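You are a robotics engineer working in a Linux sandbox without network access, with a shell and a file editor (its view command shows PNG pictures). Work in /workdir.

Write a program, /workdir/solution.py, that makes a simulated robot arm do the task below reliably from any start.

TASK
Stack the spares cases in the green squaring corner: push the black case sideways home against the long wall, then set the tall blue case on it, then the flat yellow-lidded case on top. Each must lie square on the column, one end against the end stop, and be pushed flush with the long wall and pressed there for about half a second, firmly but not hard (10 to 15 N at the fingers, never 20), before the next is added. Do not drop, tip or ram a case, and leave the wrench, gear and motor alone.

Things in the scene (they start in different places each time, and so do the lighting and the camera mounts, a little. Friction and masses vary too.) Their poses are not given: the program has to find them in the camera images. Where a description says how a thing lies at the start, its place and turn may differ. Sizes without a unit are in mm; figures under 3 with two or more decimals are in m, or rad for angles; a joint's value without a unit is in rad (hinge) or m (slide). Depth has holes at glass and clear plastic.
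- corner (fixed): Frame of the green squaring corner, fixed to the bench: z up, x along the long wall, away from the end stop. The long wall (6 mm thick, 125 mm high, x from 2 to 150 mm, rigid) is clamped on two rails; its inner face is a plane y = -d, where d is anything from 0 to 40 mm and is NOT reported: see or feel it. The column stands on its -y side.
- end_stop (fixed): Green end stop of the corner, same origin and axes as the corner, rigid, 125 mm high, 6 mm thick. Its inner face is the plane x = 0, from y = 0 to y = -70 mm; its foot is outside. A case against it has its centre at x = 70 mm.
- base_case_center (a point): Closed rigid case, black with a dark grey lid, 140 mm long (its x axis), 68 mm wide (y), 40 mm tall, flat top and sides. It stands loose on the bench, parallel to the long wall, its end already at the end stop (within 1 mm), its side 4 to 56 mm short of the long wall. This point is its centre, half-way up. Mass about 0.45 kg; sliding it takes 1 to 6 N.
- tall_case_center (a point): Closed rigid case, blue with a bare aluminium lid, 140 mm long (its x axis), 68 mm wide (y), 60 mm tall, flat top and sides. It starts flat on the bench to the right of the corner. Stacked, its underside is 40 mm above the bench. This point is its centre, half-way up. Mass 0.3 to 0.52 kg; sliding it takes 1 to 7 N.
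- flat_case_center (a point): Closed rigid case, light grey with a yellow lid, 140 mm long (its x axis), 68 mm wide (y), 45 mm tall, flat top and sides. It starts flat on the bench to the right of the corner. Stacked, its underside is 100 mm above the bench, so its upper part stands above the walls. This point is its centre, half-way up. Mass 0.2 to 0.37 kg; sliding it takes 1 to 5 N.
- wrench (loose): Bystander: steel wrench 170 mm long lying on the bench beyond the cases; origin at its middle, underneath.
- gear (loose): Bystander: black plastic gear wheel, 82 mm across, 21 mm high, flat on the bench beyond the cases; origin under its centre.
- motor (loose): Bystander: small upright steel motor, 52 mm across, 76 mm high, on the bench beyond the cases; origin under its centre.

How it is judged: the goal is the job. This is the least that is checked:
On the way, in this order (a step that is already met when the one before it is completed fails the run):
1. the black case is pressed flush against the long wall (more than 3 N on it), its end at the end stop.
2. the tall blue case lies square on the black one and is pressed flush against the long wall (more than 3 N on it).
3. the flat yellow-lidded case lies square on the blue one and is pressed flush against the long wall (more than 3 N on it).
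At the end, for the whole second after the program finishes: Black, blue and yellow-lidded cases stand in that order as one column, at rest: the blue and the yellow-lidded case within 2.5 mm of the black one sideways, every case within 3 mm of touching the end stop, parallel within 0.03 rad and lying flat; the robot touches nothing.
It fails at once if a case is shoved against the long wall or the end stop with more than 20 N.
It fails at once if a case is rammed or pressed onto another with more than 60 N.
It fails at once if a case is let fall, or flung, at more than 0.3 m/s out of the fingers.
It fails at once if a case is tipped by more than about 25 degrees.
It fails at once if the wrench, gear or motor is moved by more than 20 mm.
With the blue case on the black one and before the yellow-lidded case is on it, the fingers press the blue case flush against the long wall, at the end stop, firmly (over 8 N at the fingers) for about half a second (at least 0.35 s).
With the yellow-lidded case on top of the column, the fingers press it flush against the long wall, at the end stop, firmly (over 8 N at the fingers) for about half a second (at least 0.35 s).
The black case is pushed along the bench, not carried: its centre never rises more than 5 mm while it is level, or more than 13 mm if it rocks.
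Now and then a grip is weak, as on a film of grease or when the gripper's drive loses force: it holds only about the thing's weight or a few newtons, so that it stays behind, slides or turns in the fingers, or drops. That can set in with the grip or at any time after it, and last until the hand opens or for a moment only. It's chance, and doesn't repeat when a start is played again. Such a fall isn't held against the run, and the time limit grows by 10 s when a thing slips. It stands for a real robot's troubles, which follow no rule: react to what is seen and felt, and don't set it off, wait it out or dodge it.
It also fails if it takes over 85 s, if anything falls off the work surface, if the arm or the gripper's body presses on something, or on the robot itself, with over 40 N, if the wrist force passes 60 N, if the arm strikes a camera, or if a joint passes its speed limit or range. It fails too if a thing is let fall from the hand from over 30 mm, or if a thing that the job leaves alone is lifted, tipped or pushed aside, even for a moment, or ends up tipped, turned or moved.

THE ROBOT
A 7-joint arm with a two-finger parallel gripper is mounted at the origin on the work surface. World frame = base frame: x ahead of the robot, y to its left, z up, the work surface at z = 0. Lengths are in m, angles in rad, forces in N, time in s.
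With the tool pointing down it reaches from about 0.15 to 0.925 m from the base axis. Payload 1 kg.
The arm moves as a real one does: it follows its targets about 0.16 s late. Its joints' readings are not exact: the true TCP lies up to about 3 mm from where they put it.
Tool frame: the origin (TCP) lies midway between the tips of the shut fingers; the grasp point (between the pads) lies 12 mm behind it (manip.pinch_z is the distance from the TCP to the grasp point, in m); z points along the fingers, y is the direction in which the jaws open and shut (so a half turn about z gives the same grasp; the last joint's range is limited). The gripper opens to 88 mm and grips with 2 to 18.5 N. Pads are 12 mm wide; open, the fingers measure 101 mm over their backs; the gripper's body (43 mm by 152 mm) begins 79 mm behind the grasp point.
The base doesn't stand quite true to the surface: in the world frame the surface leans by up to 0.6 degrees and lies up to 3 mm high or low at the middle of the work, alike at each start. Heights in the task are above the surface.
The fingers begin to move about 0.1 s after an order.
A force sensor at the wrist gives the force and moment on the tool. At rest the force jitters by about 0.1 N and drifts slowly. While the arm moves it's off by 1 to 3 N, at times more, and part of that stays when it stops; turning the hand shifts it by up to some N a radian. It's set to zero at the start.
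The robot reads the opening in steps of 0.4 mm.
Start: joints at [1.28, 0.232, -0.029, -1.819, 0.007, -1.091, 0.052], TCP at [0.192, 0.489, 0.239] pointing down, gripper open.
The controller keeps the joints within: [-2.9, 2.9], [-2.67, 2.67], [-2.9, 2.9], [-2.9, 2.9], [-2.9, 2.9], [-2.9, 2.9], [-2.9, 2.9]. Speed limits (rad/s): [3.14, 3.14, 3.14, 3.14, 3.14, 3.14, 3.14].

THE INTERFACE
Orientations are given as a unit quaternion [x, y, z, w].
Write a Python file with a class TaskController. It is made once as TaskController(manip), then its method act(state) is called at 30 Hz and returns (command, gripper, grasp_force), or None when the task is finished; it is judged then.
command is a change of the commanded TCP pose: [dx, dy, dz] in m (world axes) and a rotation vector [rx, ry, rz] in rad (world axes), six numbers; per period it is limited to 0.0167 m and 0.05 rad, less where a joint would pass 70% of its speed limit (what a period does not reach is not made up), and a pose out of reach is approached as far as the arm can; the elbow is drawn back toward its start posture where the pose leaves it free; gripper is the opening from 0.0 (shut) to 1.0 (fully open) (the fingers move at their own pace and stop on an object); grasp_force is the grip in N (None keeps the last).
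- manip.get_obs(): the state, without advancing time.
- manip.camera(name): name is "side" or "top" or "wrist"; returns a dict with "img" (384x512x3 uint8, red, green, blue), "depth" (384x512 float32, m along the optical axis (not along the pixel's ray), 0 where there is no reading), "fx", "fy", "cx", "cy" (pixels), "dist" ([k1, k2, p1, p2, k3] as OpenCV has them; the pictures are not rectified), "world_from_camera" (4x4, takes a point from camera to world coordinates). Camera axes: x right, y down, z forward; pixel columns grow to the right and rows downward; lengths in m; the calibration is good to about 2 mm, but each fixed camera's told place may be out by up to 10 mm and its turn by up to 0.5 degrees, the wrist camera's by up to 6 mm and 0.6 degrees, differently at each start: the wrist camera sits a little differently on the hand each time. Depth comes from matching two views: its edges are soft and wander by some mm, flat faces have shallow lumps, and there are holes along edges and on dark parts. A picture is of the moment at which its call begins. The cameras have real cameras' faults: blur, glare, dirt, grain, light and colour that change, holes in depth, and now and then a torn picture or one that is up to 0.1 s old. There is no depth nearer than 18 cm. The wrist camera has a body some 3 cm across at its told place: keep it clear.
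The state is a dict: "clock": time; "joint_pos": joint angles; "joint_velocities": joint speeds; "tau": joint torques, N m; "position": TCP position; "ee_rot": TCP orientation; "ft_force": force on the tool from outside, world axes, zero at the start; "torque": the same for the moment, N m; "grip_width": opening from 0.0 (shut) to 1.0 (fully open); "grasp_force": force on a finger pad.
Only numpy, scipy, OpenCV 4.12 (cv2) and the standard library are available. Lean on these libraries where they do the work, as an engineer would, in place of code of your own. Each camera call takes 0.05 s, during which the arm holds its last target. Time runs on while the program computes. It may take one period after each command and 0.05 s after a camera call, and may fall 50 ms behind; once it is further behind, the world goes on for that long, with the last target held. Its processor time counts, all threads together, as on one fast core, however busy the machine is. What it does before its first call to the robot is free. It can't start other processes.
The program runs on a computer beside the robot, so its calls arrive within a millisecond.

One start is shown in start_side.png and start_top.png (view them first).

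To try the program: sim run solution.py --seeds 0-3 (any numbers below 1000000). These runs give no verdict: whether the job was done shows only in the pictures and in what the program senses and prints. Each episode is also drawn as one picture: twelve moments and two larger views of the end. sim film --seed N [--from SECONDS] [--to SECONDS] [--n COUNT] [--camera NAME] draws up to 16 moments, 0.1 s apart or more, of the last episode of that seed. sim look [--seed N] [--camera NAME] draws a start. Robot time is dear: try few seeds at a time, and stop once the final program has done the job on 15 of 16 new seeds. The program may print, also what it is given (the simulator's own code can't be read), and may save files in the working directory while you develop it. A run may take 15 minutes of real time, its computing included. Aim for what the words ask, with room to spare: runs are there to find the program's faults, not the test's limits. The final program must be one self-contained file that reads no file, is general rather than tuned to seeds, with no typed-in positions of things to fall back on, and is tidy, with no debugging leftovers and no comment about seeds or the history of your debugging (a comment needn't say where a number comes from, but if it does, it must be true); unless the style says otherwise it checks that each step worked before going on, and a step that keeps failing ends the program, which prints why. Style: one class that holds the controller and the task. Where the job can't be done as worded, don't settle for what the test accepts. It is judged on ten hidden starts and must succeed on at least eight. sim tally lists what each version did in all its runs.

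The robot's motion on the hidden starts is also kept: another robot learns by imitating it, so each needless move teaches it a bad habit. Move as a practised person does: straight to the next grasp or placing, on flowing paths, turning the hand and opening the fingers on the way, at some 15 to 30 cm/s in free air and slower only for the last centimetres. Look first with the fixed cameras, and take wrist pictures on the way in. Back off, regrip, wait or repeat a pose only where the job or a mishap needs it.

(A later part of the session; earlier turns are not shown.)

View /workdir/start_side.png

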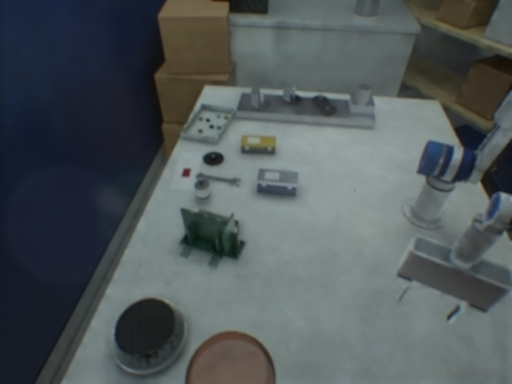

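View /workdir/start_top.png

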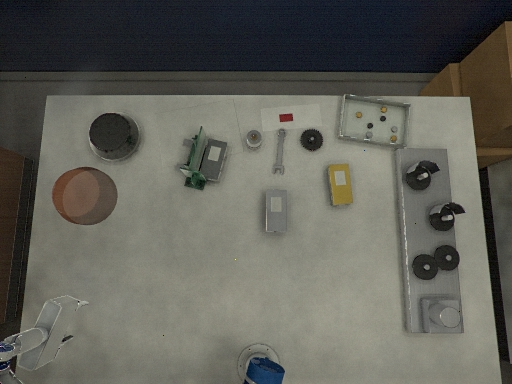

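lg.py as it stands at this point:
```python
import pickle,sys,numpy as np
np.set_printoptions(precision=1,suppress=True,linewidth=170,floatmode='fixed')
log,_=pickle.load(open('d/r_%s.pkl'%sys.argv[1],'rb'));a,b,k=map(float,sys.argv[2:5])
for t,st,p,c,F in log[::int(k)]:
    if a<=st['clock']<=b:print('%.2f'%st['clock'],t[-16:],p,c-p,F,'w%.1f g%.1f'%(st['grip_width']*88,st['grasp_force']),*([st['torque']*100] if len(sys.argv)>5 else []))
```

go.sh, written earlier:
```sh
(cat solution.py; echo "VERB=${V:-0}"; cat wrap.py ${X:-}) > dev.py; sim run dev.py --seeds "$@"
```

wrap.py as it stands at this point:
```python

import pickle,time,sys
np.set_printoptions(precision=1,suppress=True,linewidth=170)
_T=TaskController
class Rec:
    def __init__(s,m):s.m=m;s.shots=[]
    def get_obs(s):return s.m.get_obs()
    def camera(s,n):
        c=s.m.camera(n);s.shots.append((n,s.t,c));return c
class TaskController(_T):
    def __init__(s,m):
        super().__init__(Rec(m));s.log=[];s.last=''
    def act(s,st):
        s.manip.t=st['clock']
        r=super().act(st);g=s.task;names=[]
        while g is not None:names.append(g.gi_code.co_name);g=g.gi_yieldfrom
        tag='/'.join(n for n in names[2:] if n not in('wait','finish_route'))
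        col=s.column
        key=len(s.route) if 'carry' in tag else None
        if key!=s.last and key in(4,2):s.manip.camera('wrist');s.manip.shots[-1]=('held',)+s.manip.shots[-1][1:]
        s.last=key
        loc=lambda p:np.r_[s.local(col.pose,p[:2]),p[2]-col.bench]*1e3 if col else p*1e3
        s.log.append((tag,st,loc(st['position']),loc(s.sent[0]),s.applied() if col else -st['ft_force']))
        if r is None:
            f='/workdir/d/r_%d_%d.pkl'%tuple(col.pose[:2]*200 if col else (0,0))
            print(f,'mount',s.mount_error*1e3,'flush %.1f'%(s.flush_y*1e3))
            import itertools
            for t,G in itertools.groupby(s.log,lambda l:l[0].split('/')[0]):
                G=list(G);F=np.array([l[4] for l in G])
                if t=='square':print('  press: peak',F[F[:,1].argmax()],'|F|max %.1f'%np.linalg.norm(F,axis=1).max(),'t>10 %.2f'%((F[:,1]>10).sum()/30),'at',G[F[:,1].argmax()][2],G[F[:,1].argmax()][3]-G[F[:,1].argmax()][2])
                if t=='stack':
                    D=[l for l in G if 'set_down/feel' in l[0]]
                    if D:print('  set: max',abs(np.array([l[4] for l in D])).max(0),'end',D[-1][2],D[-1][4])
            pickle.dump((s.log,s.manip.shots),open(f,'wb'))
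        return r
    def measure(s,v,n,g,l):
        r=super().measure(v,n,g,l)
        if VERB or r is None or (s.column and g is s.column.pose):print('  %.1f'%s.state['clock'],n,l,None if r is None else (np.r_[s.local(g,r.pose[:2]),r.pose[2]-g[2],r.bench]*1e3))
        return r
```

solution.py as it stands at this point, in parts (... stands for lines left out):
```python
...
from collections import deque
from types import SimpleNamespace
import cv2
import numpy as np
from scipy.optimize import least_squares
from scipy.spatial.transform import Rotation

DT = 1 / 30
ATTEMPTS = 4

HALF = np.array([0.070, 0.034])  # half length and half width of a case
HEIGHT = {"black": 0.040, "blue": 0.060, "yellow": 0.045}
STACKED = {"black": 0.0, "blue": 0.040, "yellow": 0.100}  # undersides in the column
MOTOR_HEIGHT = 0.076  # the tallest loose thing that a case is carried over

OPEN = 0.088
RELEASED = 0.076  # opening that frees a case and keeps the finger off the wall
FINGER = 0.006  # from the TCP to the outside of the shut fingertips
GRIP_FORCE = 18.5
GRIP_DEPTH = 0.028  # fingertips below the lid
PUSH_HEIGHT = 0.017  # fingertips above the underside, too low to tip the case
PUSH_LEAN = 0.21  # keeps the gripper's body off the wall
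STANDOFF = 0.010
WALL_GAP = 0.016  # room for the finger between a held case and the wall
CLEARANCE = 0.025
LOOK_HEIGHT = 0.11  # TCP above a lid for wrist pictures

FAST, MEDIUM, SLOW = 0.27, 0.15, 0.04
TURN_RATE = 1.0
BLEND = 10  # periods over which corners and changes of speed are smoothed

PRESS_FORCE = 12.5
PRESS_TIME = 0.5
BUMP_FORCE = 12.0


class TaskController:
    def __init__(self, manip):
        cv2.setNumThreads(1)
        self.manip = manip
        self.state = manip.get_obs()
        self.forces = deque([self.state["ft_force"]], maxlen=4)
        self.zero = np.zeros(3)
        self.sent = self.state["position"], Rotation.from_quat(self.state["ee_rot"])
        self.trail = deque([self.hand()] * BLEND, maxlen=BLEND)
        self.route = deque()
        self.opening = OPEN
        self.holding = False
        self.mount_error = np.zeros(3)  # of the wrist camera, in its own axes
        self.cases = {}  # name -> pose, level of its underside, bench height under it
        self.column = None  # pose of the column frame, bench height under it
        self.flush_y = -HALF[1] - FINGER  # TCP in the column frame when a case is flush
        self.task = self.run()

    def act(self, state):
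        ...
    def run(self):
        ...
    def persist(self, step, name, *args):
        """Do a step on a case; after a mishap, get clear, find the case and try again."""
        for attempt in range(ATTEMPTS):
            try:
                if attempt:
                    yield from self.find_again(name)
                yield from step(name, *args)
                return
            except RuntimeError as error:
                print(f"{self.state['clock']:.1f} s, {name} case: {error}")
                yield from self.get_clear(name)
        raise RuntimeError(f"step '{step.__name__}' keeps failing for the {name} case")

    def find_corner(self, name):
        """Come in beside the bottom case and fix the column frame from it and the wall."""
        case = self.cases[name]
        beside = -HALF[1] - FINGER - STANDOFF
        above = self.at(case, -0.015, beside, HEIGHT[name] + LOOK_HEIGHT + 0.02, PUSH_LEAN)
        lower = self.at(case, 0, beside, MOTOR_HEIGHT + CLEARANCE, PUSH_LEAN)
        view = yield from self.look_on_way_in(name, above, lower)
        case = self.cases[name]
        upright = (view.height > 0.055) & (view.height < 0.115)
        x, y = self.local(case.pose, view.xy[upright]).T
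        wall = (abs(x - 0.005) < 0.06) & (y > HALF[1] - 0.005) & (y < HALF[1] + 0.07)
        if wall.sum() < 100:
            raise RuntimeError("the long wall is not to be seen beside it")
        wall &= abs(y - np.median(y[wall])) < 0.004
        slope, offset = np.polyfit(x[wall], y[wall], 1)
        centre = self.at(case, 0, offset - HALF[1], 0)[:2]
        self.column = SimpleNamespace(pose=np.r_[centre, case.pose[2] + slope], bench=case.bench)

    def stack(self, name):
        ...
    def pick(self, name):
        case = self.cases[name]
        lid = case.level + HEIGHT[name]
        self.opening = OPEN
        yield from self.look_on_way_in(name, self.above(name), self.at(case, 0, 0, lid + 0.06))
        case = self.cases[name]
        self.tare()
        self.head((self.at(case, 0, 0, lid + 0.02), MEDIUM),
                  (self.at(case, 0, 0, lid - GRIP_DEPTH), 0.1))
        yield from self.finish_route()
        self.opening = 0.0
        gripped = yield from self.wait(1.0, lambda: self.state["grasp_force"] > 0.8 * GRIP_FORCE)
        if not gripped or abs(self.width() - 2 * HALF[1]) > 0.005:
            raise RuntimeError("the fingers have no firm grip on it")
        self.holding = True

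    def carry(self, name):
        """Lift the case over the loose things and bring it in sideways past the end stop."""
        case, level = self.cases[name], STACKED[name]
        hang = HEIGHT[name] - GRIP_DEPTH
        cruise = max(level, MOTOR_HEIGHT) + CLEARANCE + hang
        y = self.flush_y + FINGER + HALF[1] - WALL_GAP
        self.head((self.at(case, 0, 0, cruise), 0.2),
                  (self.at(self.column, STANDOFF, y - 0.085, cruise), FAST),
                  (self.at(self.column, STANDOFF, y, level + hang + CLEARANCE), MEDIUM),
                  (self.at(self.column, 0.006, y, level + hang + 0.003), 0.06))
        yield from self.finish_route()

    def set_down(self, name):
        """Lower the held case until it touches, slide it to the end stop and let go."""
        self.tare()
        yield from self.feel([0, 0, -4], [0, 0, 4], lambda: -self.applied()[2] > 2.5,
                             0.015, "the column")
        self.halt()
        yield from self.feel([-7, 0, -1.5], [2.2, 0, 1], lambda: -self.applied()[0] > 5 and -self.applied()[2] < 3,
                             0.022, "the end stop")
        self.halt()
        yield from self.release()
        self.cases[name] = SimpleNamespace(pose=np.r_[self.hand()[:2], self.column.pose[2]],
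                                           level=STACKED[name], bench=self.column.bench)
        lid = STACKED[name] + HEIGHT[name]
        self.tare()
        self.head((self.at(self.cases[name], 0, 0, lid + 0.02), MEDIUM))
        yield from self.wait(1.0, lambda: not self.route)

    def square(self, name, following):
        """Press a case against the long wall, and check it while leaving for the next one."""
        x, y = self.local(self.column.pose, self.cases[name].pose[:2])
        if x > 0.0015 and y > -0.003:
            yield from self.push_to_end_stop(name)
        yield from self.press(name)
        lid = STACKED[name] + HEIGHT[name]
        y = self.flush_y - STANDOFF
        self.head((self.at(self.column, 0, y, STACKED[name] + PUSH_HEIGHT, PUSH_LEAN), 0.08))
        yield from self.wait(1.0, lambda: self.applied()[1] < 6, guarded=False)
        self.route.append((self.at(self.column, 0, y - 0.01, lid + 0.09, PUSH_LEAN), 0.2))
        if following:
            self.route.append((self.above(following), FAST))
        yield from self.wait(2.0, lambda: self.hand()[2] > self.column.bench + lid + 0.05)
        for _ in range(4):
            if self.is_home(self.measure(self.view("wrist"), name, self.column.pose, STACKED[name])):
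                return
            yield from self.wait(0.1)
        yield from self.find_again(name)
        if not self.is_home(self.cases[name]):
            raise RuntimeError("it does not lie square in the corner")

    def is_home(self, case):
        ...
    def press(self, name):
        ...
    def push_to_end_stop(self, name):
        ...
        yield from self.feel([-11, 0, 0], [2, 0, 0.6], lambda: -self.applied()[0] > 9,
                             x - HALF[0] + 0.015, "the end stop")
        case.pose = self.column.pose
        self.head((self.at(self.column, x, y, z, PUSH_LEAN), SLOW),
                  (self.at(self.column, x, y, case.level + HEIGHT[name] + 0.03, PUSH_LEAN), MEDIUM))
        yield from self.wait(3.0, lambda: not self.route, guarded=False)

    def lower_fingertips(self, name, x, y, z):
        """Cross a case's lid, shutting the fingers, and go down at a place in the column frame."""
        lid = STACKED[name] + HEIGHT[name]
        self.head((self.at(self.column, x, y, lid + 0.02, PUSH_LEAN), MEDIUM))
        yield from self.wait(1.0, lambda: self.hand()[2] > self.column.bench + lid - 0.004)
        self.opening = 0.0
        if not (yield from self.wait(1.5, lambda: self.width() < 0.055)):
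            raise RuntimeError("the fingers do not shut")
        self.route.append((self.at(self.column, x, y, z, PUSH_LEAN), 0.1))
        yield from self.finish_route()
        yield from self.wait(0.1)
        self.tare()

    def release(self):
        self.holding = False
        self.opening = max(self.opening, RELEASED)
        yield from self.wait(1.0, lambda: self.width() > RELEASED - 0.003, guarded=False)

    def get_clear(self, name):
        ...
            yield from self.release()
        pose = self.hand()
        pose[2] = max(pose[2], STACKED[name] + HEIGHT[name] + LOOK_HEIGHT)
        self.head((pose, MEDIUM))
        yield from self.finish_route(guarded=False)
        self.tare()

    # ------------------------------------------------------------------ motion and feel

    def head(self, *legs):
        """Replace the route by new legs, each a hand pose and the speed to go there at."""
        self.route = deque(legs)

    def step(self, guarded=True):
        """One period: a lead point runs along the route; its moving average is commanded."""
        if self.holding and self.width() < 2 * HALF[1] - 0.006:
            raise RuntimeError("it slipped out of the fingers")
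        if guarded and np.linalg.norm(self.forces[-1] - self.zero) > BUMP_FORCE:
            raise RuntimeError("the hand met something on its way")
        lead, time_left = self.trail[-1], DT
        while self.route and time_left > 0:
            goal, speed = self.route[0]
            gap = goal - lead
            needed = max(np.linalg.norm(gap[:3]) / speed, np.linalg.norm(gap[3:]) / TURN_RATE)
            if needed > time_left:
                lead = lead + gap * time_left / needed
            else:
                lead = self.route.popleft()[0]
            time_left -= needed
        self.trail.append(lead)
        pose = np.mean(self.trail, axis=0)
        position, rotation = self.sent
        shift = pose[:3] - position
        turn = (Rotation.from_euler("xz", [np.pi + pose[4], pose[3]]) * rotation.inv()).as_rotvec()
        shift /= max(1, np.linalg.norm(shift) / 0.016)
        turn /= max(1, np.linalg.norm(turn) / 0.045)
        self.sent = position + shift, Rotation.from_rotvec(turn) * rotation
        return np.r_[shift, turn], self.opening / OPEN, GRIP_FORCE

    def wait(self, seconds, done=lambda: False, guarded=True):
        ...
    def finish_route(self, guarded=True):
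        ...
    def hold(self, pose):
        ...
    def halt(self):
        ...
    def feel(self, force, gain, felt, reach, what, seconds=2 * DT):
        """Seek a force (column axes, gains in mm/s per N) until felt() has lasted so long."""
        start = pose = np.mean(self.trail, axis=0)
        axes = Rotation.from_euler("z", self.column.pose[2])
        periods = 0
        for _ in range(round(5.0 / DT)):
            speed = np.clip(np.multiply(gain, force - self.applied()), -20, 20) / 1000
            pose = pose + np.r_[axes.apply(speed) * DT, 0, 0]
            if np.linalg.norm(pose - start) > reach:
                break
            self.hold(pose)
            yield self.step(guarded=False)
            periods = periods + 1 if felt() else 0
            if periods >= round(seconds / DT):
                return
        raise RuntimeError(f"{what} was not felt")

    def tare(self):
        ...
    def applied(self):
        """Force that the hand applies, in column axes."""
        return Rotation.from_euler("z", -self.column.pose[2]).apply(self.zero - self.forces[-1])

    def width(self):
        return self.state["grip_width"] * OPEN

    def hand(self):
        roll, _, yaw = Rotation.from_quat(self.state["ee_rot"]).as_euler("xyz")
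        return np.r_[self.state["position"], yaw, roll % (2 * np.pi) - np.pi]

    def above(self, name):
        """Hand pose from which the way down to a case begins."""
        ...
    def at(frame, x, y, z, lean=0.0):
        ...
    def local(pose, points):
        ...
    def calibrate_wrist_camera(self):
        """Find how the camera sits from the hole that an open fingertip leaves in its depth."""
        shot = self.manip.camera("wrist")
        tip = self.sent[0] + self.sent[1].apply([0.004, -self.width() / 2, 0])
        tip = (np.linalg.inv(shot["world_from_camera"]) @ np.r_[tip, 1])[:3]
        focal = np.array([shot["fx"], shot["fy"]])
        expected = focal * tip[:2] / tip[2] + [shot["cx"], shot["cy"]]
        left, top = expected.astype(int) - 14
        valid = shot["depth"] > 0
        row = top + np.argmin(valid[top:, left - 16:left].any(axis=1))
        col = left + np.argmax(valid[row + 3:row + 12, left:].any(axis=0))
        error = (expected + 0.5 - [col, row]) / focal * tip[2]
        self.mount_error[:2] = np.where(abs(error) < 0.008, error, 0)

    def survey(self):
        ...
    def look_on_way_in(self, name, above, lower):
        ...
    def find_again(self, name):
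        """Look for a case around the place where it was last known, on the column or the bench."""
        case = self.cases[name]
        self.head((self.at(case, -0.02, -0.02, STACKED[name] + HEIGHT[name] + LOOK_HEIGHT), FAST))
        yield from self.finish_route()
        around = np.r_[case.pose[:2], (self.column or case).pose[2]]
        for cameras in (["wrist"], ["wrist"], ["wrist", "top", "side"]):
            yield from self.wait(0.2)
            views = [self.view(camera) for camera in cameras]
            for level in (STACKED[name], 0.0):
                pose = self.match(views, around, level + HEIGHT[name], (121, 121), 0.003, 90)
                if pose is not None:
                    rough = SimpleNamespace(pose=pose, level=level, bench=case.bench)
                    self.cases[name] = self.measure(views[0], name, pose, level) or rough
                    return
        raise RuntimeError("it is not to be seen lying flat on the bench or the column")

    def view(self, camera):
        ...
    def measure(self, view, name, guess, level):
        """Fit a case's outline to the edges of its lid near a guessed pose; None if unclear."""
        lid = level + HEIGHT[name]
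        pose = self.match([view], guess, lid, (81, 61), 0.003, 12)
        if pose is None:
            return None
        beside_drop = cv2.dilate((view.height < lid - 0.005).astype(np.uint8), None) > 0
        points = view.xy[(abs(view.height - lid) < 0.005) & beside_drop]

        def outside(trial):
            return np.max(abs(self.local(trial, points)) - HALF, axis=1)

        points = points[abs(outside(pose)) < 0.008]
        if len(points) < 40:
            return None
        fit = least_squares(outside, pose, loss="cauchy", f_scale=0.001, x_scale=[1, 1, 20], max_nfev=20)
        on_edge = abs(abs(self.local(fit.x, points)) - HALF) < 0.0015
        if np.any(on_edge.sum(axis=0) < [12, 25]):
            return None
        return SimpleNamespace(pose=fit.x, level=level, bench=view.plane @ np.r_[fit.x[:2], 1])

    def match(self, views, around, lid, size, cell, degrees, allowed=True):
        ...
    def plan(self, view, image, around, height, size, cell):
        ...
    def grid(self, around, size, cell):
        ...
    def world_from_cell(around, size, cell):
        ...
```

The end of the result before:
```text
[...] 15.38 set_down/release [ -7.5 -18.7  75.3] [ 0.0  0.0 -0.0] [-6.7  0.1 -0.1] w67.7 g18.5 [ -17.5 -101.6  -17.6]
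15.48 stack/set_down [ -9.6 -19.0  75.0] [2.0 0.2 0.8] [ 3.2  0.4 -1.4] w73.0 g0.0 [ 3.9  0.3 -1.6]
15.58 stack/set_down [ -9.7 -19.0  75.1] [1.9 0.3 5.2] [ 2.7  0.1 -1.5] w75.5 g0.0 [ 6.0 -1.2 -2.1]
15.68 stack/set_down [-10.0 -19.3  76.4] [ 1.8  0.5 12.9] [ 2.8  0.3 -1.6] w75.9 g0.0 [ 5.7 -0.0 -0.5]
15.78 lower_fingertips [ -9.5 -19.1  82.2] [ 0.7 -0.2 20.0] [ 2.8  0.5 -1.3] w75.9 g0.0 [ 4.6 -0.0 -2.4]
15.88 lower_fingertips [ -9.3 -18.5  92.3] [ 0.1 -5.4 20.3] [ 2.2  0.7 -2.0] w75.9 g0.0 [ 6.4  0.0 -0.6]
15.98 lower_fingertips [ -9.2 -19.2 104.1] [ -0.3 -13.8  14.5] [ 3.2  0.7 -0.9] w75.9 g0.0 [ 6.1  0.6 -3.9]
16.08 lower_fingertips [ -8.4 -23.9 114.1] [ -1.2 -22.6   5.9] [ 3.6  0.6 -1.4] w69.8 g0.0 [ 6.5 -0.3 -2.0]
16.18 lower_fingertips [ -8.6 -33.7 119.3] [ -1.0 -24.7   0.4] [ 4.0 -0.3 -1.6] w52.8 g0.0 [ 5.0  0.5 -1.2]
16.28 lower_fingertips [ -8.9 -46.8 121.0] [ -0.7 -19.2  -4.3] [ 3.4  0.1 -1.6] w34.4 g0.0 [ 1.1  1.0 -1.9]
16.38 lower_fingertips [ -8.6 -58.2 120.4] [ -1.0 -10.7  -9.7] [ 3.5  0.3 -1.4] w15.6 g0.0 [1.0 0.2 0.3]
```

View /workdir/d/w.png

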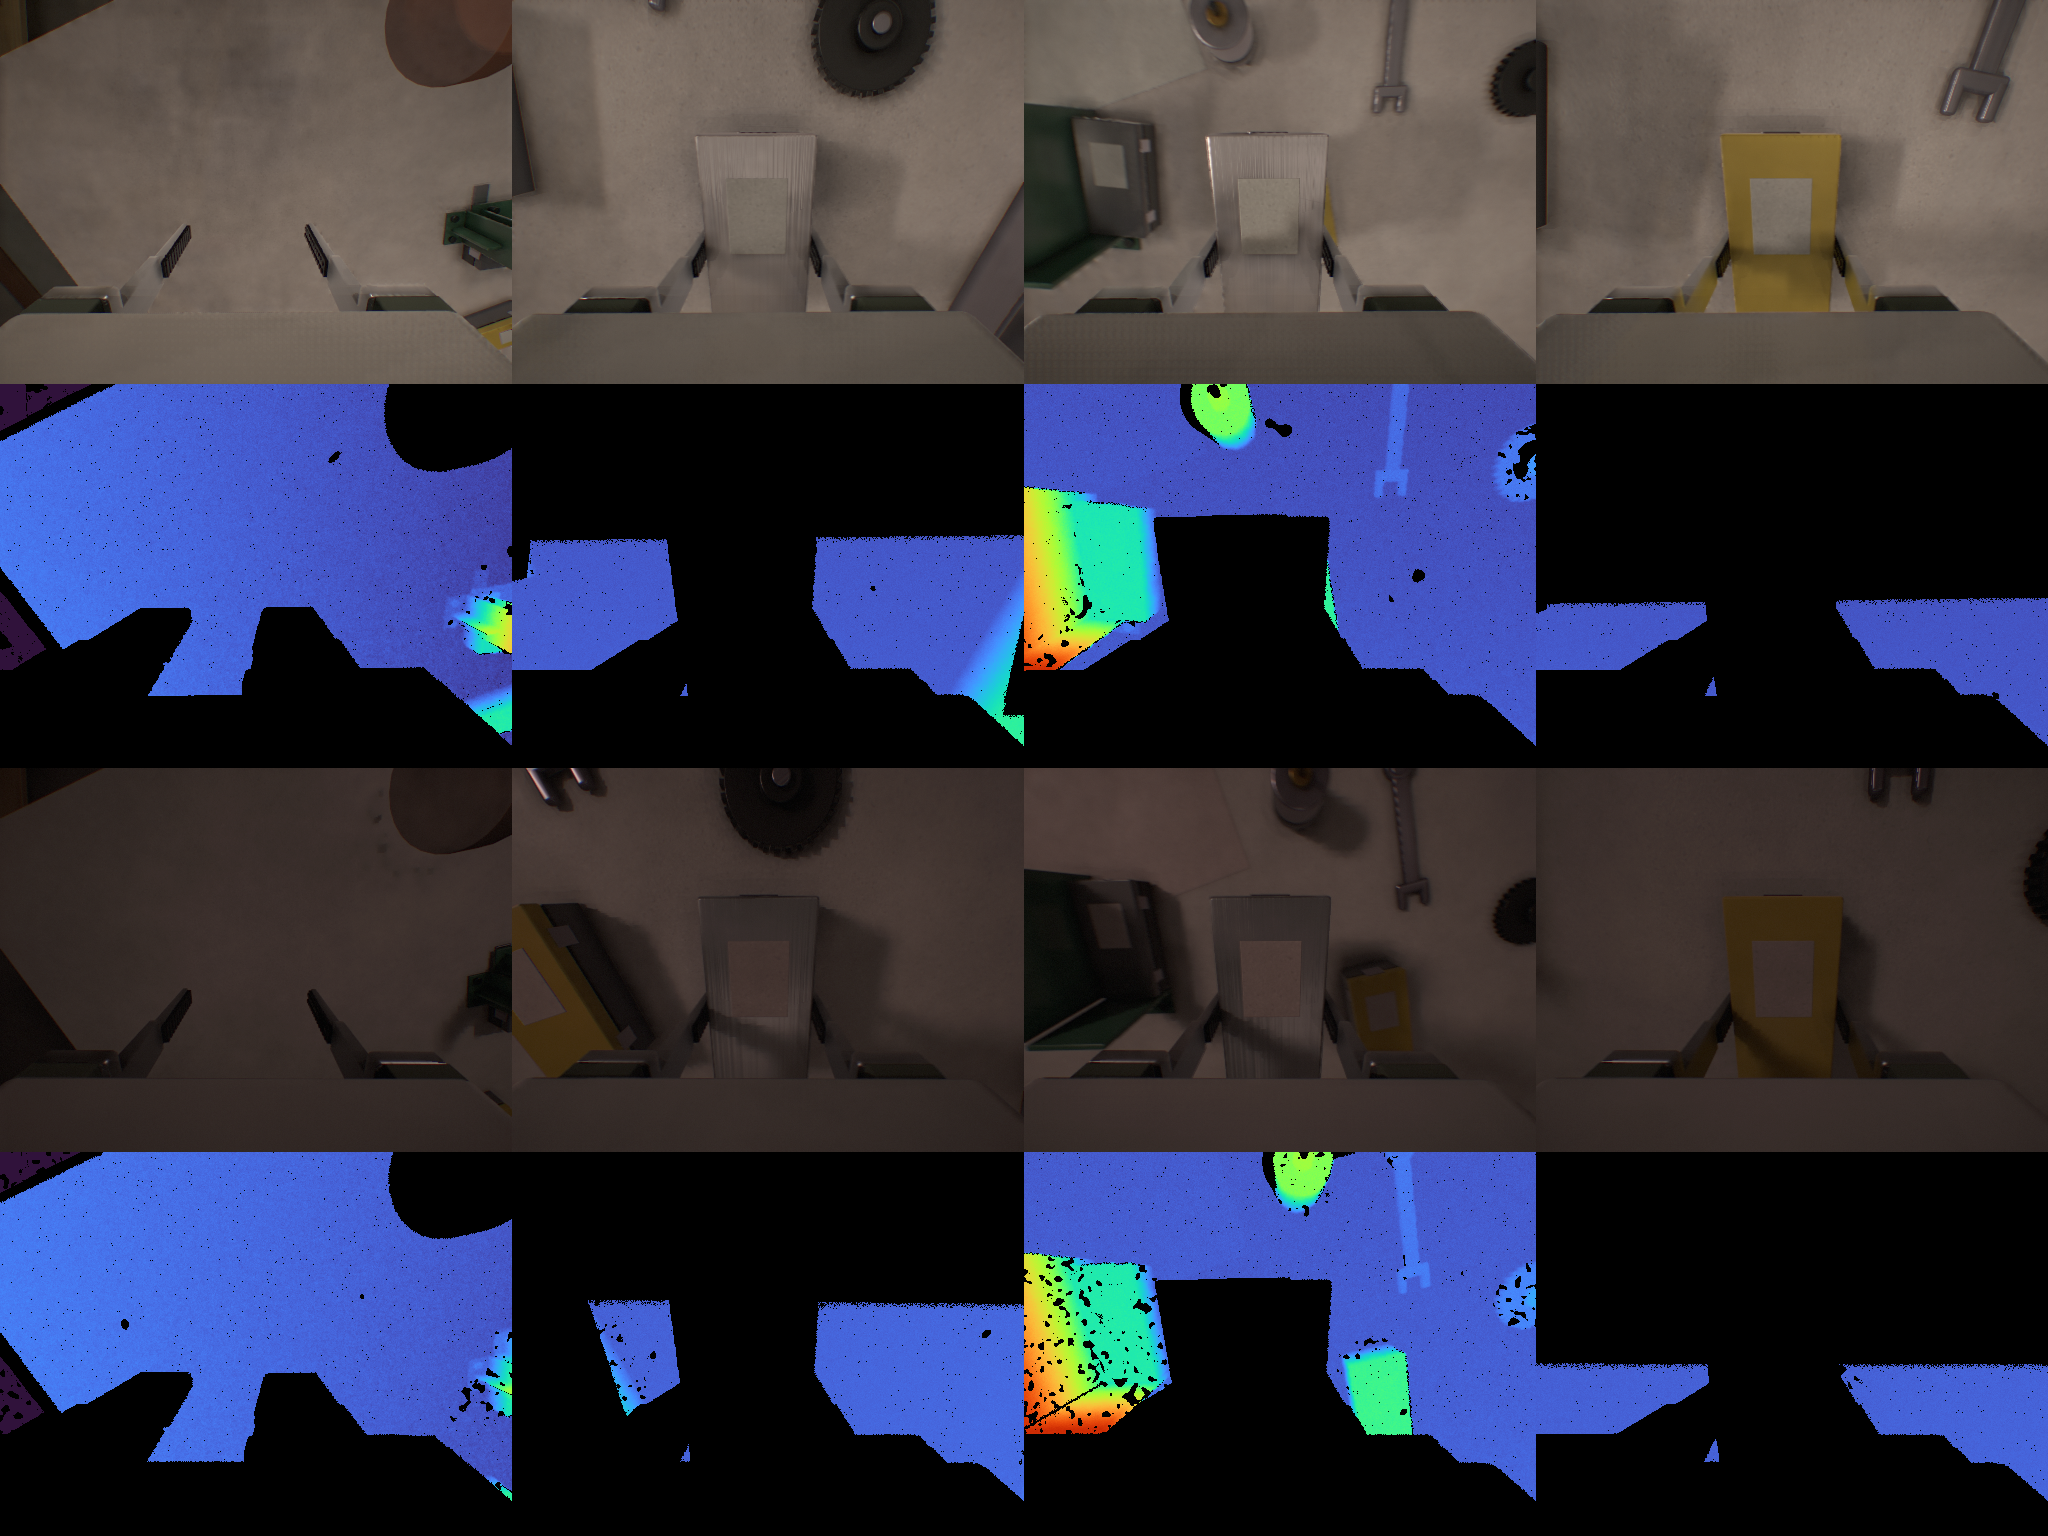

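```bash
cd /workdir; python - <<'E'
s=open('solution.py').read()
def rep(a,b):
    global s
    assert s.count(a)==1,a
    s=s.replace(a,b)
def fn(name,nxt,body):
    global s
    i=s.index('    def %s('%name);j=s.index(nxt,i)
    s=s[:i]+body+'\n'+s[j:]
rep("CLEARANCE = 0.025","CLEARANCE = 0.028")
rep("MOTOR_HEIGHT =","WALL_HEIGHT = 0.125\nMOTOR_HEIGHT =")
rep("PRESS_FORCE = 12.5\nPRESS_TIME = 0.5\n","END_GAP = 0.0015  # a case seen further than this from home is pushed to the end stop\nPRESS_FORCE = 13.0\nFIRM_FORCE = 10.0\nPRESS_TIME = 0.45  # above FIRM_FORCE; the arm's lag adds a little\n")
rep("        self.holding = False\n        self.mount","        self.held = None  # name of the case in the fingers\n        self.mount")
rep("self.holding = True","self.held = name")
rep("self.holding = False","self.held = None")
rep("if self.holding and self.width() < 2 * HALF[1] - 0.006:","if self.held and not self.spans_case():")
rep("    def hand(self):",'''    def spans_case(self):
        return self.width() > 2 * HALF[1] - 0.005

    def hand(self):''')
rep('self.wait(1.0, lambda: self.state["grasp_force"]','self.wait(0.5, lambda: self.state["grasp_force"]')
rep('''        case = self.cases[name]
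        if case.level != STACKED[name] or abs(case.pose[2] - self.column.pose[2]) > 0.4:
''','''        if not self.on_column(name):
''')
rep("(self.at(case, 0, 0, lid + 0.02), MEDIUM),\n","(self.at(case, 0, 0, lid + 0.025), MEDIUM),\n")
fn('carry','    def square(','''    def carry(self, name):
        """Lift the case over the loose things and bring it in sideways past the end stop."""
        x, y = 0.012, self.flush_y + FINGER + HALF[1] - WALL_GAP
        seated, cruise = STACKED[name] + HEIGHT[name] - GRIP_DEPTH, self.cruise_height(name)
        self.head((self.at(self.cases[name], 0, 0, cruise), 0.2),
                  (self.at(self.column, x, y - 0.085, cruise), FAST),
                  (self.at(self.column, x, y, seated + CLEARANCE), MEDIUM))
        yield from self.wait(8.0, lambda: not self.route)
        yield from self.touch_down(self.at(self.column, 0.006, y, seated))

    @staticmethod
    def cruise_height(name):
        return max(STACKED[name], MOTOR_HEIGHT) + CLEARANCE + HEIGHT[name] - GRIP_DEPTH

    def touch_down(self, seated):
        """Lower the held case until it is borne, which should be at the hand pose `seated`."""
        self.tare()
        self.head((seated + [0, 0, 0.003, 0, 0], 0.06))
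        if (yield from self.wait(4.0, lambda: self.route_done() or -self.applied()[2] > 4)):
            self.halt()
        if -self.applied()[2] < 2.5:
            self.tare()
        yield from self.feel([0, 0, -4], [0, 0, 4], lambda f: -f[2] > 2.5, 0.04, "its support")
        if self.hand()[2] > seated[2] + 0.005:  # it has slid or turned in the grip: press it flat
            yield from self.feel([0, 0, -12], [0, 0, 2], lambda f: -f[2] > 10, 0.04, "its support")
        self.halt()

    def set_down(self, name):
        """Slide the lightly resting case to the end stop, seat it and let go."""
        yield from self.feel([-7, 0, -2], [2.2, 0, 1.5], lambda f: -f[0] > 4.5 and -f[2] < 3,
                             0.025, "the end stop")
        yield from self.feel([-2.5, 0, -3.5], [2, 0, 2.5], lambda f: -f[2] > 1.5, 0.01, "the column")
        yield from self.release()
        y = self.local(self.column.pose, self.hand()[:2])[1]
        self.cases[name] = SimpleNamespace(pose=self.at(self.column, 0, y, 0)[[0, 1, 3]],
                                           level=STACKED[name], bench=self.column.bench)
        self.head((self.at(self.column, 0, y, STACKED[name] + HEIGHT[name] + 0.02), MEDIUM))
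        yield from self.wait(1.0, lambda: not self.route)
''')
rep('''        if (yield from self.wait(4.0, lambda: self.route_done() or -self.applied()[2] > 4)):
            self.halt()
        if -self.applied()[2] < 2.5:
            self.tare()
''','''        yield from self.wait(4.0, lambda: self.route_done() or -self.applied()[2] > 5)
        if -self.applied()[2] > 3:
            self.halt()
        else:
            self.tare()
''')
rep('''        x, y = self.local(self.column.pose, self.cases[name].pose[:2])
        if x > 0.0015 and y > -0.003:
''','''        if not self.on_column(name):
            raise RuntimeError("it is not on the column")
        x, y = self.local(self.column.pose, self.cases[name].pose[:2])
        if x > END_GAP and y > -0.02:
''')
rep('''            if self.is_home(self.measure(self.view("wrist"), name, self.column.pose, STACKED[name])):
''','''            seen = self.measure(self.view("wrist"), name, self.column.pose, STACKED[name])
            if seen and self.is_home(name, seen):
''')
rep("self.is_home(self.cases[name])","self.is_home(name, self.cases[name])")
fn('is_home','    def lower_fingertips(','''    def offset(self, name, case):
        """How far a case is from home: along the wall, across it, in height and in turn."""
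        return np.r_[self.local(self.column.pose, case.pose[:2]), case.level - STACKED[name],
                     case.pose[2] - self.column.pose[2]]

    def on_column(self, name):
        """Whether a case lies at its level, near enough to home to be pushed there."""
        return np.all(abs(self.offset(name, self.cases[name])) < [0.04, 0.07, 0.004, 0.4])

    def is_home(self, name, case):
        offset = self.offset(name, case)
        return offset[0] <= END_GAP and np.all(abs(offset) < [0.003, 0.0025, 0.003, 0.025])

    def press(self, name):
        """Slide a case to the long wall with the shut fingertips and press it there."""
        case = self.cases[name]
        x, y, _, turn = self.offset(name, case)
        z = STACKED[name] + PUSH_HEIGHT
        yield from self.lower_fingertips(name, x, y - HALF[1] / np.cos(turn) - FINGER - STANDOFF, z)
        # The stroke slants a little toward the end stop to keep the case against it.
        self.head((self.at(self.column, x - 0.002, self.flush_y + 0.006, z + 0.001, PUSH_LEAN), SLOW))
        yield from self.wait(4.0, lambda: not self.route or self.applied()[1] > 9, guarded=False)
        if self.route:
            self.halt()
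        yield from self.feel([-2, PRESS_FORCE, 0], [1.2, 2.2, 0.9], lambda f: f[1] > FIRM_FORCE,
                             0.07, "the long wall", PRESS_TIME)
        reached = self.local(self.column.pose, self.hand()[:2])[1]
        if abs(reached - self.flush_y) > (0.007 if name == "black" else 0.0025):
            raise RuntimeError(f"it stopped {1000 * (self.flush_y - reached):.0f} mm from flush")
        if name == "black":
            self.flush_y = reached
        case.pose = self.column.pose

    def push_to_end_stop(self, name):
        """Push on the far end of a case that lies short of the end stop."""
        case = self.cases[name]
        gap, side = self.offset(name, case)[:2]
        x, y, z = gap + HALF[0] + FINGER + STANDOFF, side / 2, STACKED[name] + 0.030
        yield from self.lower_fingertips(name, x, y, z)
        yield from self.feel([-10, 0, 0], [2, 0, 0.6], lambda f: -f[0] > 8, gap + 0.03, "the end stop")
        case.pose = self.at(self.column, 0, side, 0)[[0, 1, 3]]
        self.head((self.at(self.column, x, y, z, PUSH_LEAN), SLOW),
                  (self.at(self.column, x, y, z + HEIGHT[name], PUSH_LEAN), MEDIUM))
        yield from self.wait(3.0, lambda: not self.route, guarded=False)
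''')
fn('get_clear','    # ------------------------------------------------------------------ motion','''    def put_back(self, name):
        """Return the held case to the place it was taken from."""
        case, cruise = self.cases[name], self.cruise_height(name)
        self.head((self.backed_off(), SLOW), (self.at(case, 0, 0, cruise), MEDIUM))
        yield from self.finish_route(guarded=False)
        yield from self.touch_down(self.at(case, 0, 0, case.level + HEIGHT[name] - GRIP_DEPTH))

    def get_clear(self, name):
        """After a mishap: stop, let go of a case once it is borne, and rise."""
        self.halt()
        case = self.cases[name]
        if self.held:
            try:
                if self.spans_case() and not self.over_column():
                    yield from self.put_back(name)
            finally:
                self.held = None
                case.pose = self.hand()[[0, 1, 3]]
                case.level = STACKED[name] if self.over_column() else 0.0
        if self.width() > 0.02:
            yield from self.release()
            pose = self.hand()
        else:
            pose = self.backed_off()
        rise = max(self.above(name)[2], WALL_HEIGHT + CLEARANCE, pose[2]) - pose[2]
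        self.head((pose, SLOW), (pose + [0, 0, rise, 0, 0], MEDIUM))
        yield from self.finish_route(guarded=False)
        self.tare()

    def over_column(self):
        return np.all(abs(self.local(self.column.pose, self.hand()[:2])) < 0.028)

    def backed_off(self):
        """The hand's pose, moved sideways the way it is being pushed, by 1 mm per N."""
        return self.hand() + np.r_[np.clip((self.forces[-1] - self.zero)[:2], -12, 12) / 1000, 0, 0, 0]
''')
rep('''                if attempt:
''','''                if attempt:
                    yield from self.get_clear(name)
''')
rep('''                yield from self.get_clear(name)
        raise''','''        yield from self.get_clear(name)
        raise''')
rep('''        yield from self.wait(
            10.0, lambda: not self.route and np.allclose(self.trail[0], self.trail[-1]), guarded)
''','''        yield from self.wait(10.0, self.route_done, guarded)

    def route_done(self):
        return not self.route and np.allclose(self.trail[0], self.trail[-1])
''')
rep("if felt() else 0","if felt(self.applied()) else 0")
rep("until felt() has lasted so long","until felt(force) has lasted")
rep("astype(int) - 14","astype(int) - 16");rep("abs(error) < 0.008","abs(error) < 0.011")
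rep("        self.head((self.at(case, -0.02, -0.02, STACKED[name] + HEIGHT[name] + LOOK_HEIGHT), FAST))\n",
"        lookout = self.above(name)\n        lookout[2] = max(lookout[2], self.hand()[2])\n        self.head((lookout, FAST))\n")
rep('''        beside_drop =''','''        lid = np.nanmedian(self.plan(view, view.height, pose, lid, (41, 19), 0.003))
        beside_drop =''')
rep("return SimpleNamespace(pose=fit.x, level=level, bench=view.plane @ np.r_[fit.x[:2], 1])","return SimpleNamespace(pose=fit.x, level=lid - HEIGHT[name],\n                               bench=view.plane @ np.r_[fit.x[:2], 1])")
open('solution.py','w').write(s)
s=open('wrap.py').read()
s=s.replace("        if key!=s.last and key in(4,2):s.manip.camera('wrist');s.manip.shots[-1]=('held',)+s.manip.shots[-1][1:]\n","")
s=s.replace("if 'set_down/feel' in l[0]]","if 'feel' in l[0]];T=[l for l in D if 'touch' in l[0]]").replace("'end',D[-1][2]","'touch %.1f'%T[-1][2][2],'end',D[-1][2]")
open('wrap.py','w').write(s)
E
cat > inj.py <<'E'

_W=TaskController
class TaskController(_W):
    "dev only: provoke mishaps to exercise the recovery code"
    def act(s,st):
        r=super().act(st)
        if r is None:return r
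        d=s.__dict__.setdefault('fired',{})
        for i,(name,cond,dur,op) in enumerate(PLAN):
            if i not in d and s.held==name and cond(s.log[-1][0],s.log[-1][2]):d[i]=st['clock'];print('INJECT',i,round(d[i],1))
            if i in d and st['clock']-d[i]<dur:return r[0],op/88,2.
        return r
E
cat > pa.py <<'E'
PLAN=[('blue',lambda t,p:p[2]>130,.15,72),('yellow',lambda t,p:'touch' in t and p[1]>-24,.15,72)]
E
cat > pb.py <<'E'
PLAN=[('blue',lambda t,p:p[2]>130,.5,0),('yellow',lambda t,p:True,.5,70)]
_p=TaskController.press
def press(s,name):
    if name=='black' and not hasattr(s,'once'):
        s.once=1;yield from _p(s,name);s.cases[name].pose=s.at(s.column,.003,0,0)[[0,1,3]]
        yield from s.get_clear(name);yield from s.push_to_end_stop(name)
    yield from _p(s,name)
TaskController.press=press
E
X="inj.py pa.py" bash go.sh 10; X="inj.py pb.py" bash go.sh 11
```

```text
seed 10: ran (38.43 s, 0.45 s of it while the program computed)
  peaks (forces smoothed over 0.04 s; joint_speed as a share of its limit): {'wrist_N': 12.41, 'joint_speed': 0.27}
  printed:
      7.1 black 0.0 [-0.5 -0.3 -5.1 -2.2]
    INJECT 0 11.4
    11.8 s, blue case: it slipped out of the fingers
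      24.9 blue 0.04 [-0.5  0.4 -6.8 -2.1]
    INJECT 1 29.9
      36.9 yellow 0.1 [-0.4  0.8 -9.2 -2.1]
    Done: all three cases are stacked, pressed and checked.
    /workdir/d/r_106_35.pkl mount [1.7 0.3 0. ] flush -43.3
      press: peak [-1.1 12.4  0.9] |F|max 12.9 t>10 0.67 at [ -1.5 -43.3  18.6] [-2.3  7.9  0.4]
      set: max [ 6.2  0.7 10.1] touch 71.6 end [  0.5 -19.1  71.7] [-4.  -0.1 -5.9]
      press: peak [-1.4 12.  -1.2] |F|max 12.1 t>10 0.67 at [ -1.5 -43.1  58.1] [-1.9  9.8  1.2]
      set: max [ 6.1  1.1 16.3] touch 126.9 end [ -6.5 -18.  127.1] [-4.2  0.6 -3.4]
      press: peak [-1.  12.2 -2. ] |F|max 12.5 t>10 0.70 at [ -1.6 -42.8 118.1] [-2.1  9.   1. ]
seed 10 drawn, picture: /workdir/pics/film_17_10.png
1 run
seed 11: ran (45.3 s, 0.48 s of it while the program computed)
  peaks (forces smoothed over 0.04 s; joint_speed as a share of its limit): {'wrist_N': 13.14, 'joint_speed': 0.35}
  printed:
      14.4 black 0.0 [-0.   0.5 -5.9 -1.9]
    INJECT 0 18.1
      27.1 blue 0.04 [ 0.1  0.3 -9.7 -1.9]
    INJECT 1 30.4
    31.1 s, yellow case: it slipped out of the fingers
      43.8 yellow 0.1 [-0.2  0.2 -5.5 -1.9]
    Done: all three cases are stacked, pressed and checked.
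    /workdir/d/r_87_20.pkl mount [-3.6 -0.5  0. ] flush -40.9
      press: peak [-1.9 13.1  0.6] |F|max 13.3 t>10 1.17 at [ -1.5 -40.8  17.9] [ 0.1 -0.4  0. ]
      set: max [ 6.7  1.2 18.2] touch 79.4 end [ -1.3 -16.7  79.6] [-4.1 -0.2 -6.8]
      press: peak [-0.9 12.5 -4.5] |F|max 13.3 t>10 0.63 at [ -1.6 -40.6  57.9] [-1.3  6.5  1.3]
      set: max [ 6.4  1.  11.9] touch 117.8 end [  1.1 -16.7 119.2] [-5.4  0.3 -1.5]
      press: peak [-0.9 12.9 -3.3] |F|max 13.3 t>10 0.67 at [ -1.6 -40.2 118. ] [-1.4  6.8  1.1]
seed 11 drawn, picture: /workdir/pics/film_18_11.png
1 run
```

View /workdir/pics/film_18_11.png

```bash
cd /workdir; python lg.py 87_20 7.5 11.5 4; echo; python lg.py 87_20 37.3 39.8 2
```

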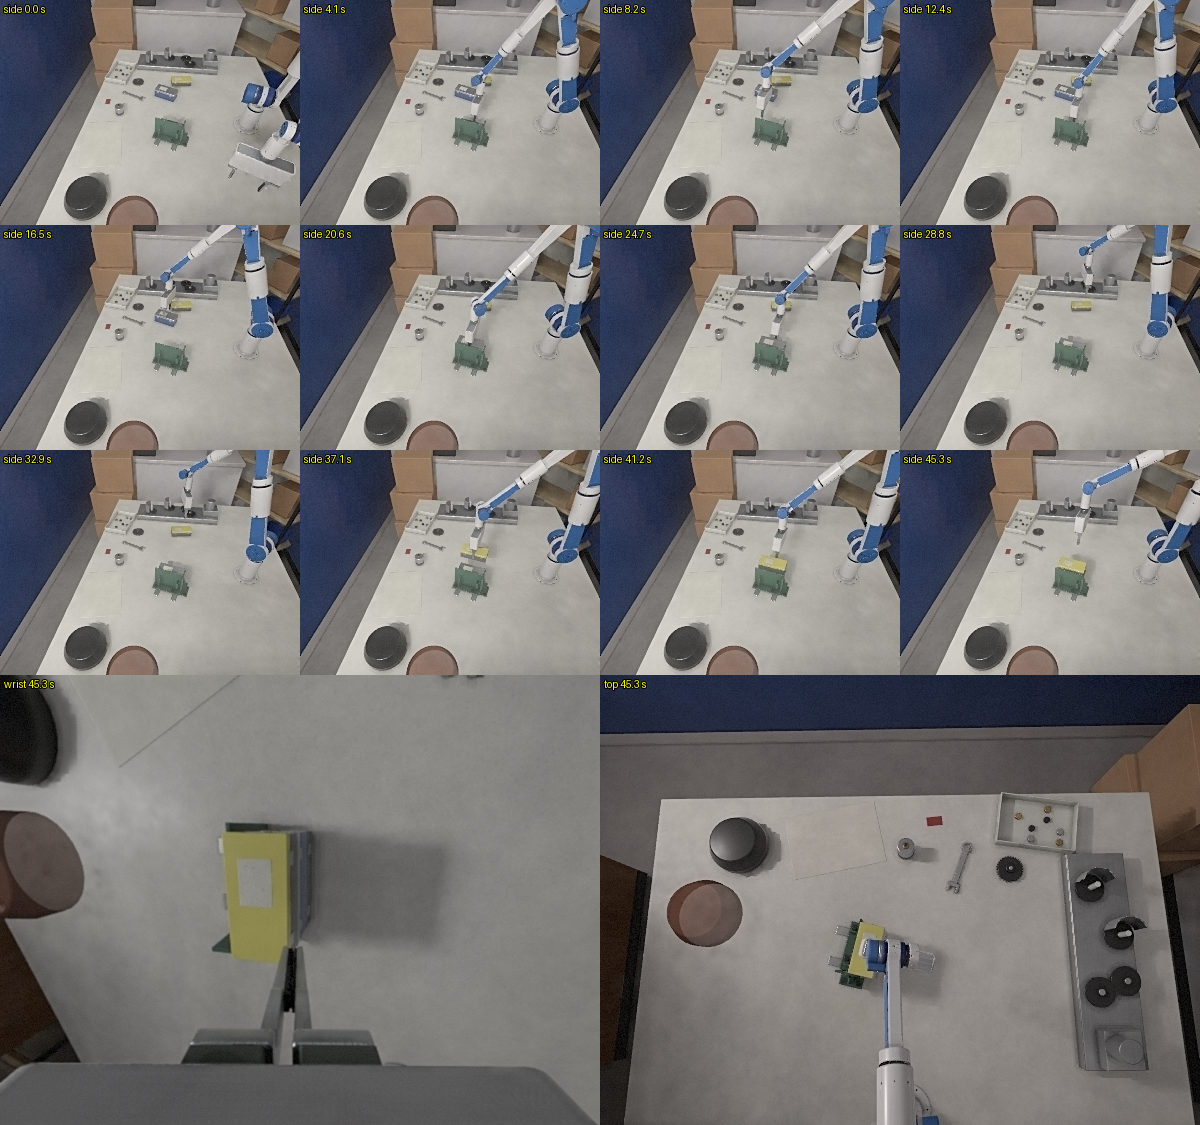

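```text
7.58 lower_fingertips [  6.7 -49.0 148.9] [ 14.0   8.4 -16.0] [ 0.7 -0.1  0.3] w0.4 g0.0
7.71 lower_fingertips [ 16.6 -42.9 138.1] [ 16.8   9.8 -18.7] [ 0.2 -0.1 -0.1] w0.4 g0.0
7.84 lower_fingertips [ 28.6 -35.8 124.8] [ 17.4  10.2 -18.9] [ 0.1 -0.4 -0.9] w0.4 g0.0
7.97 lower_fingertips [ 41.1 -28.4 111.2] [ 17.6  10.4 -18.9] [ 0.5 -1.0 -0.9] w0.4 g0.0
8.11 lower_fingertips [ 53.8 -20.9  97.7] [ 17.6  10.5 -18.9] [-0.2 -0.2  0.5] w0.4 g0.0
8.24 lower_fingertips [ 66.4 -13.4  84.1] [ 15.8   9.4 -18.8] [0.1 0.7 0.1] w0.4 g0.0
8.38 lower_fingertips [77.9 -6.6 70.6] [ 10.1   6.0 -18.7] [0.3 1.1 0.1] w0.4 g0.0
8.51 lower_fingertips [85.4 -2.1 57.3] [  3.6   2.1 -17.8] [-0.9  0.1  1.1] w0.4 g0.0
8.64 lower_fingertips [88.6 -0.3 44.9] [  0.4   0.3 -12.8] [-0.3 -0.0 -0.3] w0.4 g0.0
8.78 lower_fingertips [89.9  0.3 36.2] [-0.9 -0.3 -6.2] [-0.3  0.0  0.0] w0.4 g0.0
8.91 to_end_stop/feel [89.4  0.2 31.9] [-1.1 -0.2 -1.9] [ 0.0 -0.1  0.3] w0.4 g0.0
9.04 to_end_stop/feel [89.0  0.2 30.8] [-3.3 -0.2 -0.8] [0.2 0.2 0.1] w0.4 g0.0
9.18 to_end_stop/feel [86.4  0.0 29.5] [-3.4 -0.0  0.4] [-0.1  0.0  0.0] w0.4 g0.0
9.31 to_end_stop/feel [83.9  0.0 29.7] [-3.5 -0.0  0.3] [ 0.1 -0.7  0.2] w0.4 g0.0
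9.44 to_end_stop/feel [81.4  0.1 30.1] [-3.7 -0.1 -0.1] [ 0.2 -0.6 -0.0] w0.4 g0.0
9.57 to_end_stop/feel [80.0 -0.0 30.3] [-4.6  0.0 -0.6] [-2.8 -0.0  2.7] w0.4 g1.4
9.71 to_end_stop/feel [80.0 -0.3 31.1] [-6.0  0.3 -1.5] [-5.9 -0.1  2.8] w0.4 g3.0
9.84 to_end_stop/feel [80.0 -0.5 31.6] [-6.8  0.5 -2.3] [-7.2  0.0  2.6] w0.4 g3.7
9.97 to_end_stop/feel [80.0 -0.6 31.8] [-7.4  0.6 -2.6] [-8.0  0.1  2.5] w0.4 g4.1
10.11 push_to_end_stop [80.0 -0.6 31.9] [-6.1  0.6 -2.6] [-8.4 -0.0  2.5] w0.4 g4.3
10.24 push_to_end_stop [80.0 -0.7 31.8] [-2.6  0.7 -2.4] [-7.4 -0.1  2.3] w0.4 g3.8
10.38 push_to_end_stop [80.0 -0.9 31.8] [ 2.6  0.9 -2.2] [-4.8 -0.4  2.6] w0.4 g2.5
10.51 push_to_end_stop [80.0 -0.5 30.7] [6.7 0.5 3.5] [-1.1 -0.6 -0.2] w0.4 g0.5
10.64 push_to_end_stop [82.6  0.1 32.5] [ 6.2 -0.1 14.2] [ 0.3 -0.3  0.3] w0.4 g0.0
10.78 lower_fingertips [85.8  1.3 41.2] [ 0.6 -2.7 20.0] [ 0.8 -0.0  1.2] w0.4 g0.0
10.91 lower_fingertips [86.9 -0.6 55.7] [-10.1  -6.3  12.1] [ 0.7 -0.9  1.2] w0.4 g0.0
11.04 lower_fingertips [81.8 -4.1 66.0] [-21.0 -11.7   0.9] [-0.4 -0.9 -0.9] w0.4 g0.0
11.18 lower_fingertips [ 66.5 -11.6  67.3] [-23.1 -14.0  -2.5] [ 0.7 -0.9  0.2] w0.4 g0.0
11.31 lower_fingertips [ 49.4 -21.3  65.8] [-23.3 -14.0  -2.9] [-0.5 -0.3  0.6] w0.4 g0.0
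11.44 lower_fingertips [ 32.2 -31.0  64.0] [-21.6 -13.0  -4.3] [1.1 0.1 1.0] w0.4 g0.0

37.32 carry/touch_down [ 11.7 -47.4 146.2] [-0.2 24.0 -3.2] [ 0.9 -0.9 -0.2] w67.7 g18.5
37.38 carry/touch_down [ 11.7 -38.4 145.9] [-0.7 19.1 -5.0] [-0.4 -0.8 -0.0] w67.7 g18.5
37.45 carry/touch_down [ 11.5 -30.8 144.9] [-1.2 13.6 -6.9] [ 0.1 -0.8 -0.7] w67.7 g18.5
37.52 carry/touch_down [ 11.3 -24.9 143.1] [-1.8  8.0 -8.8] [0.9 0.3 0.7] w67.7 g18.5
37.58 carry/touch_down [ 10.6 -20.4 140.5] [ -2.1   3.5 -10.1] [ 0.2 -0.5  0.5] w67.7 g18.5
37.65 carry/touch_down [ 10.6 -17.0 137.8] [ -3.0   0.2 -11.0] [-0.2 -1.3  0.2] w67.7 g18.5
37.72 carry/touch_down [ 10.1 -16.1 134.4] [ -3.1  -0.8 -10.5] [ 0.6 -0.3  0.4] w67.7 g18.5
37.78 carry/touch_down [  8.9 -16.4 130.5] [-2.5 -0.5 -8.7] [ 0.1 -0.1  0.2] w67.7 g18.5
37.85 carry/touch_down [  7.8 -16.8 127.1] [-1.7 -0.1 -6.6] [ 0.6 -0.5  0.5] w67.7 g18.5
37.92 carry/touch_down [  7.1 -17.0 124.4] [-1.1  0.1 -4.4] [ 0.5 -0.3  0.3] w67.7 g18.5
37.98 /touch_down/feel [  6.6 -17.0 122.5] [-0.6  0.1 -3.5] [ 0.4  0.2 -0.2] w67.7 g18.5
38.05 /touch_down/feel [  6.4 -16.9 121.3] [-0.4  0.0 -3.3] [ 0.2 -0.3 -0.3] w67.7 g18.5
38.12 /touch_down/feel [  6.4 -16.8 120.3] [-0.4 -0.1 -3.4] [ 0.4 -0.1  0.2] w67.7 g18.5
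38.18 /touch_down/feel [  6.3 -16.8 119.3] [-0.3 -0.1 -3.5] [0.2 0.2 0.4] w67.7 g18.5
38.25 /touch_down/feel [  6.3 -16.8 118.2] [-0.3 -0.1 -3.6] [0.5 0.1 0.0] w67.7 g18.5
38.32 ck/set_down/feel [  6.5 -16.7 117.8] [-0.7  0.0  0.5] [  2.2   0.4 -11.9] w67.7 g18.5
38.38 ck/set_down/feel [  6.8 -16.6 117.8] [-2.2 -0.1  1.3] [ 1.4  0.2 -9.1] w67.7 g18.5
38.45 ck/set_down/feel [  6.8 -16.6 117.8] [-3.2 -0.1  1.6] [-0.7  0.3 -4.1] w67.7 g18.5
38.52 ck/set_down/feel [  5.7 -16.6 117.9] [-3.0 -0.1  1.4] [-0.3 -0.5 -0.0] w67.7 g18.5
38.58 ck/set_down/feel [  4.3 -16.7 118.0] [-2.6 -0.0  1.1] [-0.1 -0.3  0.0] w67.7 g18.5
38.65 ck/set_down/feel [  3.2 -16.7 118.3] [-2.5 -0.0  0.6] [-0.4  0.0  0.1] w67.7 g18.5
38.72 ck/set_down/feel [  2.2 -16.7 118.6] [-2.5 -0.0  0.1] [-0.1  0.3  0.3] w67.7 g18.5
38.78 ck/set_down/feel [  1.2 -16.8 118.7] [-2.5  0.1 -0.2] [-0.1  0.0 -0.5] w67.7 g18.5
38.85 ck/set_down/feel [  1.2 -16.7 119.0] [-3.2 -0.0 -0.7] [-2.3  0.5  0.0] w67.7 g18.5
38.92 ck/set_down/feel [  1.1 -16.6 119.3] [-3.8 -0.1 -1.3] [-3.5  0.3  0.6] w67.7 g18.5
38.98 ck/set_down/feel [  1.1 -16.6 119.6] [-4.1 -0.1 -1.8] [-5.1  0.7  0.5] w67.7 g18.5
39.05 ck/set_down/feel [  1.1 -16.7 119.7] [-3.6 -0.0 -2.6] [-6.3  0.9  0.7] w67.7 g18.5
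39.12 ck/set_down/feel [  1.1 -16.7 119.6] [-3.1  0.0 -3.2] [-6.4  0.9  0.2] w67.7 g18.5
39.18 ck/set_down/feel [  1.1 -16.8 119.6] [-2.6  0.0 -3.8] [-5.9  0.7  0.5] w67.7 g18.5
39.25 ck/set_down/feel [  1.1 -16.7 119.5] [-2.2  0.0 -4.2] [-5.6  0.6 -0.9] w67.7 g18.5
39.32 set_down/release [  1.1 -16.6 118.9] [-2.0 -0.1 -3.8] [-5.4  0.1 -1.6] w67.7 g18.5
39.38 set_down/release [  1.1 -16.6 118.3] [-2.0 -0.1 -3.1] [-5.3 -0.1 -1.3] w67.7 g18.5
39.45 set_down/release [ -0.3 -16.7 117.5] [-0.6  0.0 -2.4] [-0.3 -0.7 -2.2] w69.8 g0.0
39.52 stack/set_down [ -1.3 -16.5 116.8] [ 0.4 -0.2 -0.2] [-0.3 -0.3 -2.3] w74.4 g0.0
39.58 stack/set_down [ -1.6 -16.4 116.4] [ 0.7 -0.3  3.7] [-0.2 -0.1 -2.5] w75.5 g0.0
39.65 stack/set_down [ -2.1 -16.8 116.4] [1.4 0.1 9.2] [-0.1  0.1 -2.8] w75.9 g0.0
39.72 stack/set_down [ -2.7 -17.3 117.7] [ 2.1  0.6 15.4] [ 0.7 -0.1 -2.5] w75.9 g0.0
39.78 stack/set_down [ -2.4 -17.3 121.6] [ 2.0  0.6 21.0] [-0.0 -0.4 -1.6] w75.9 g0.0
```

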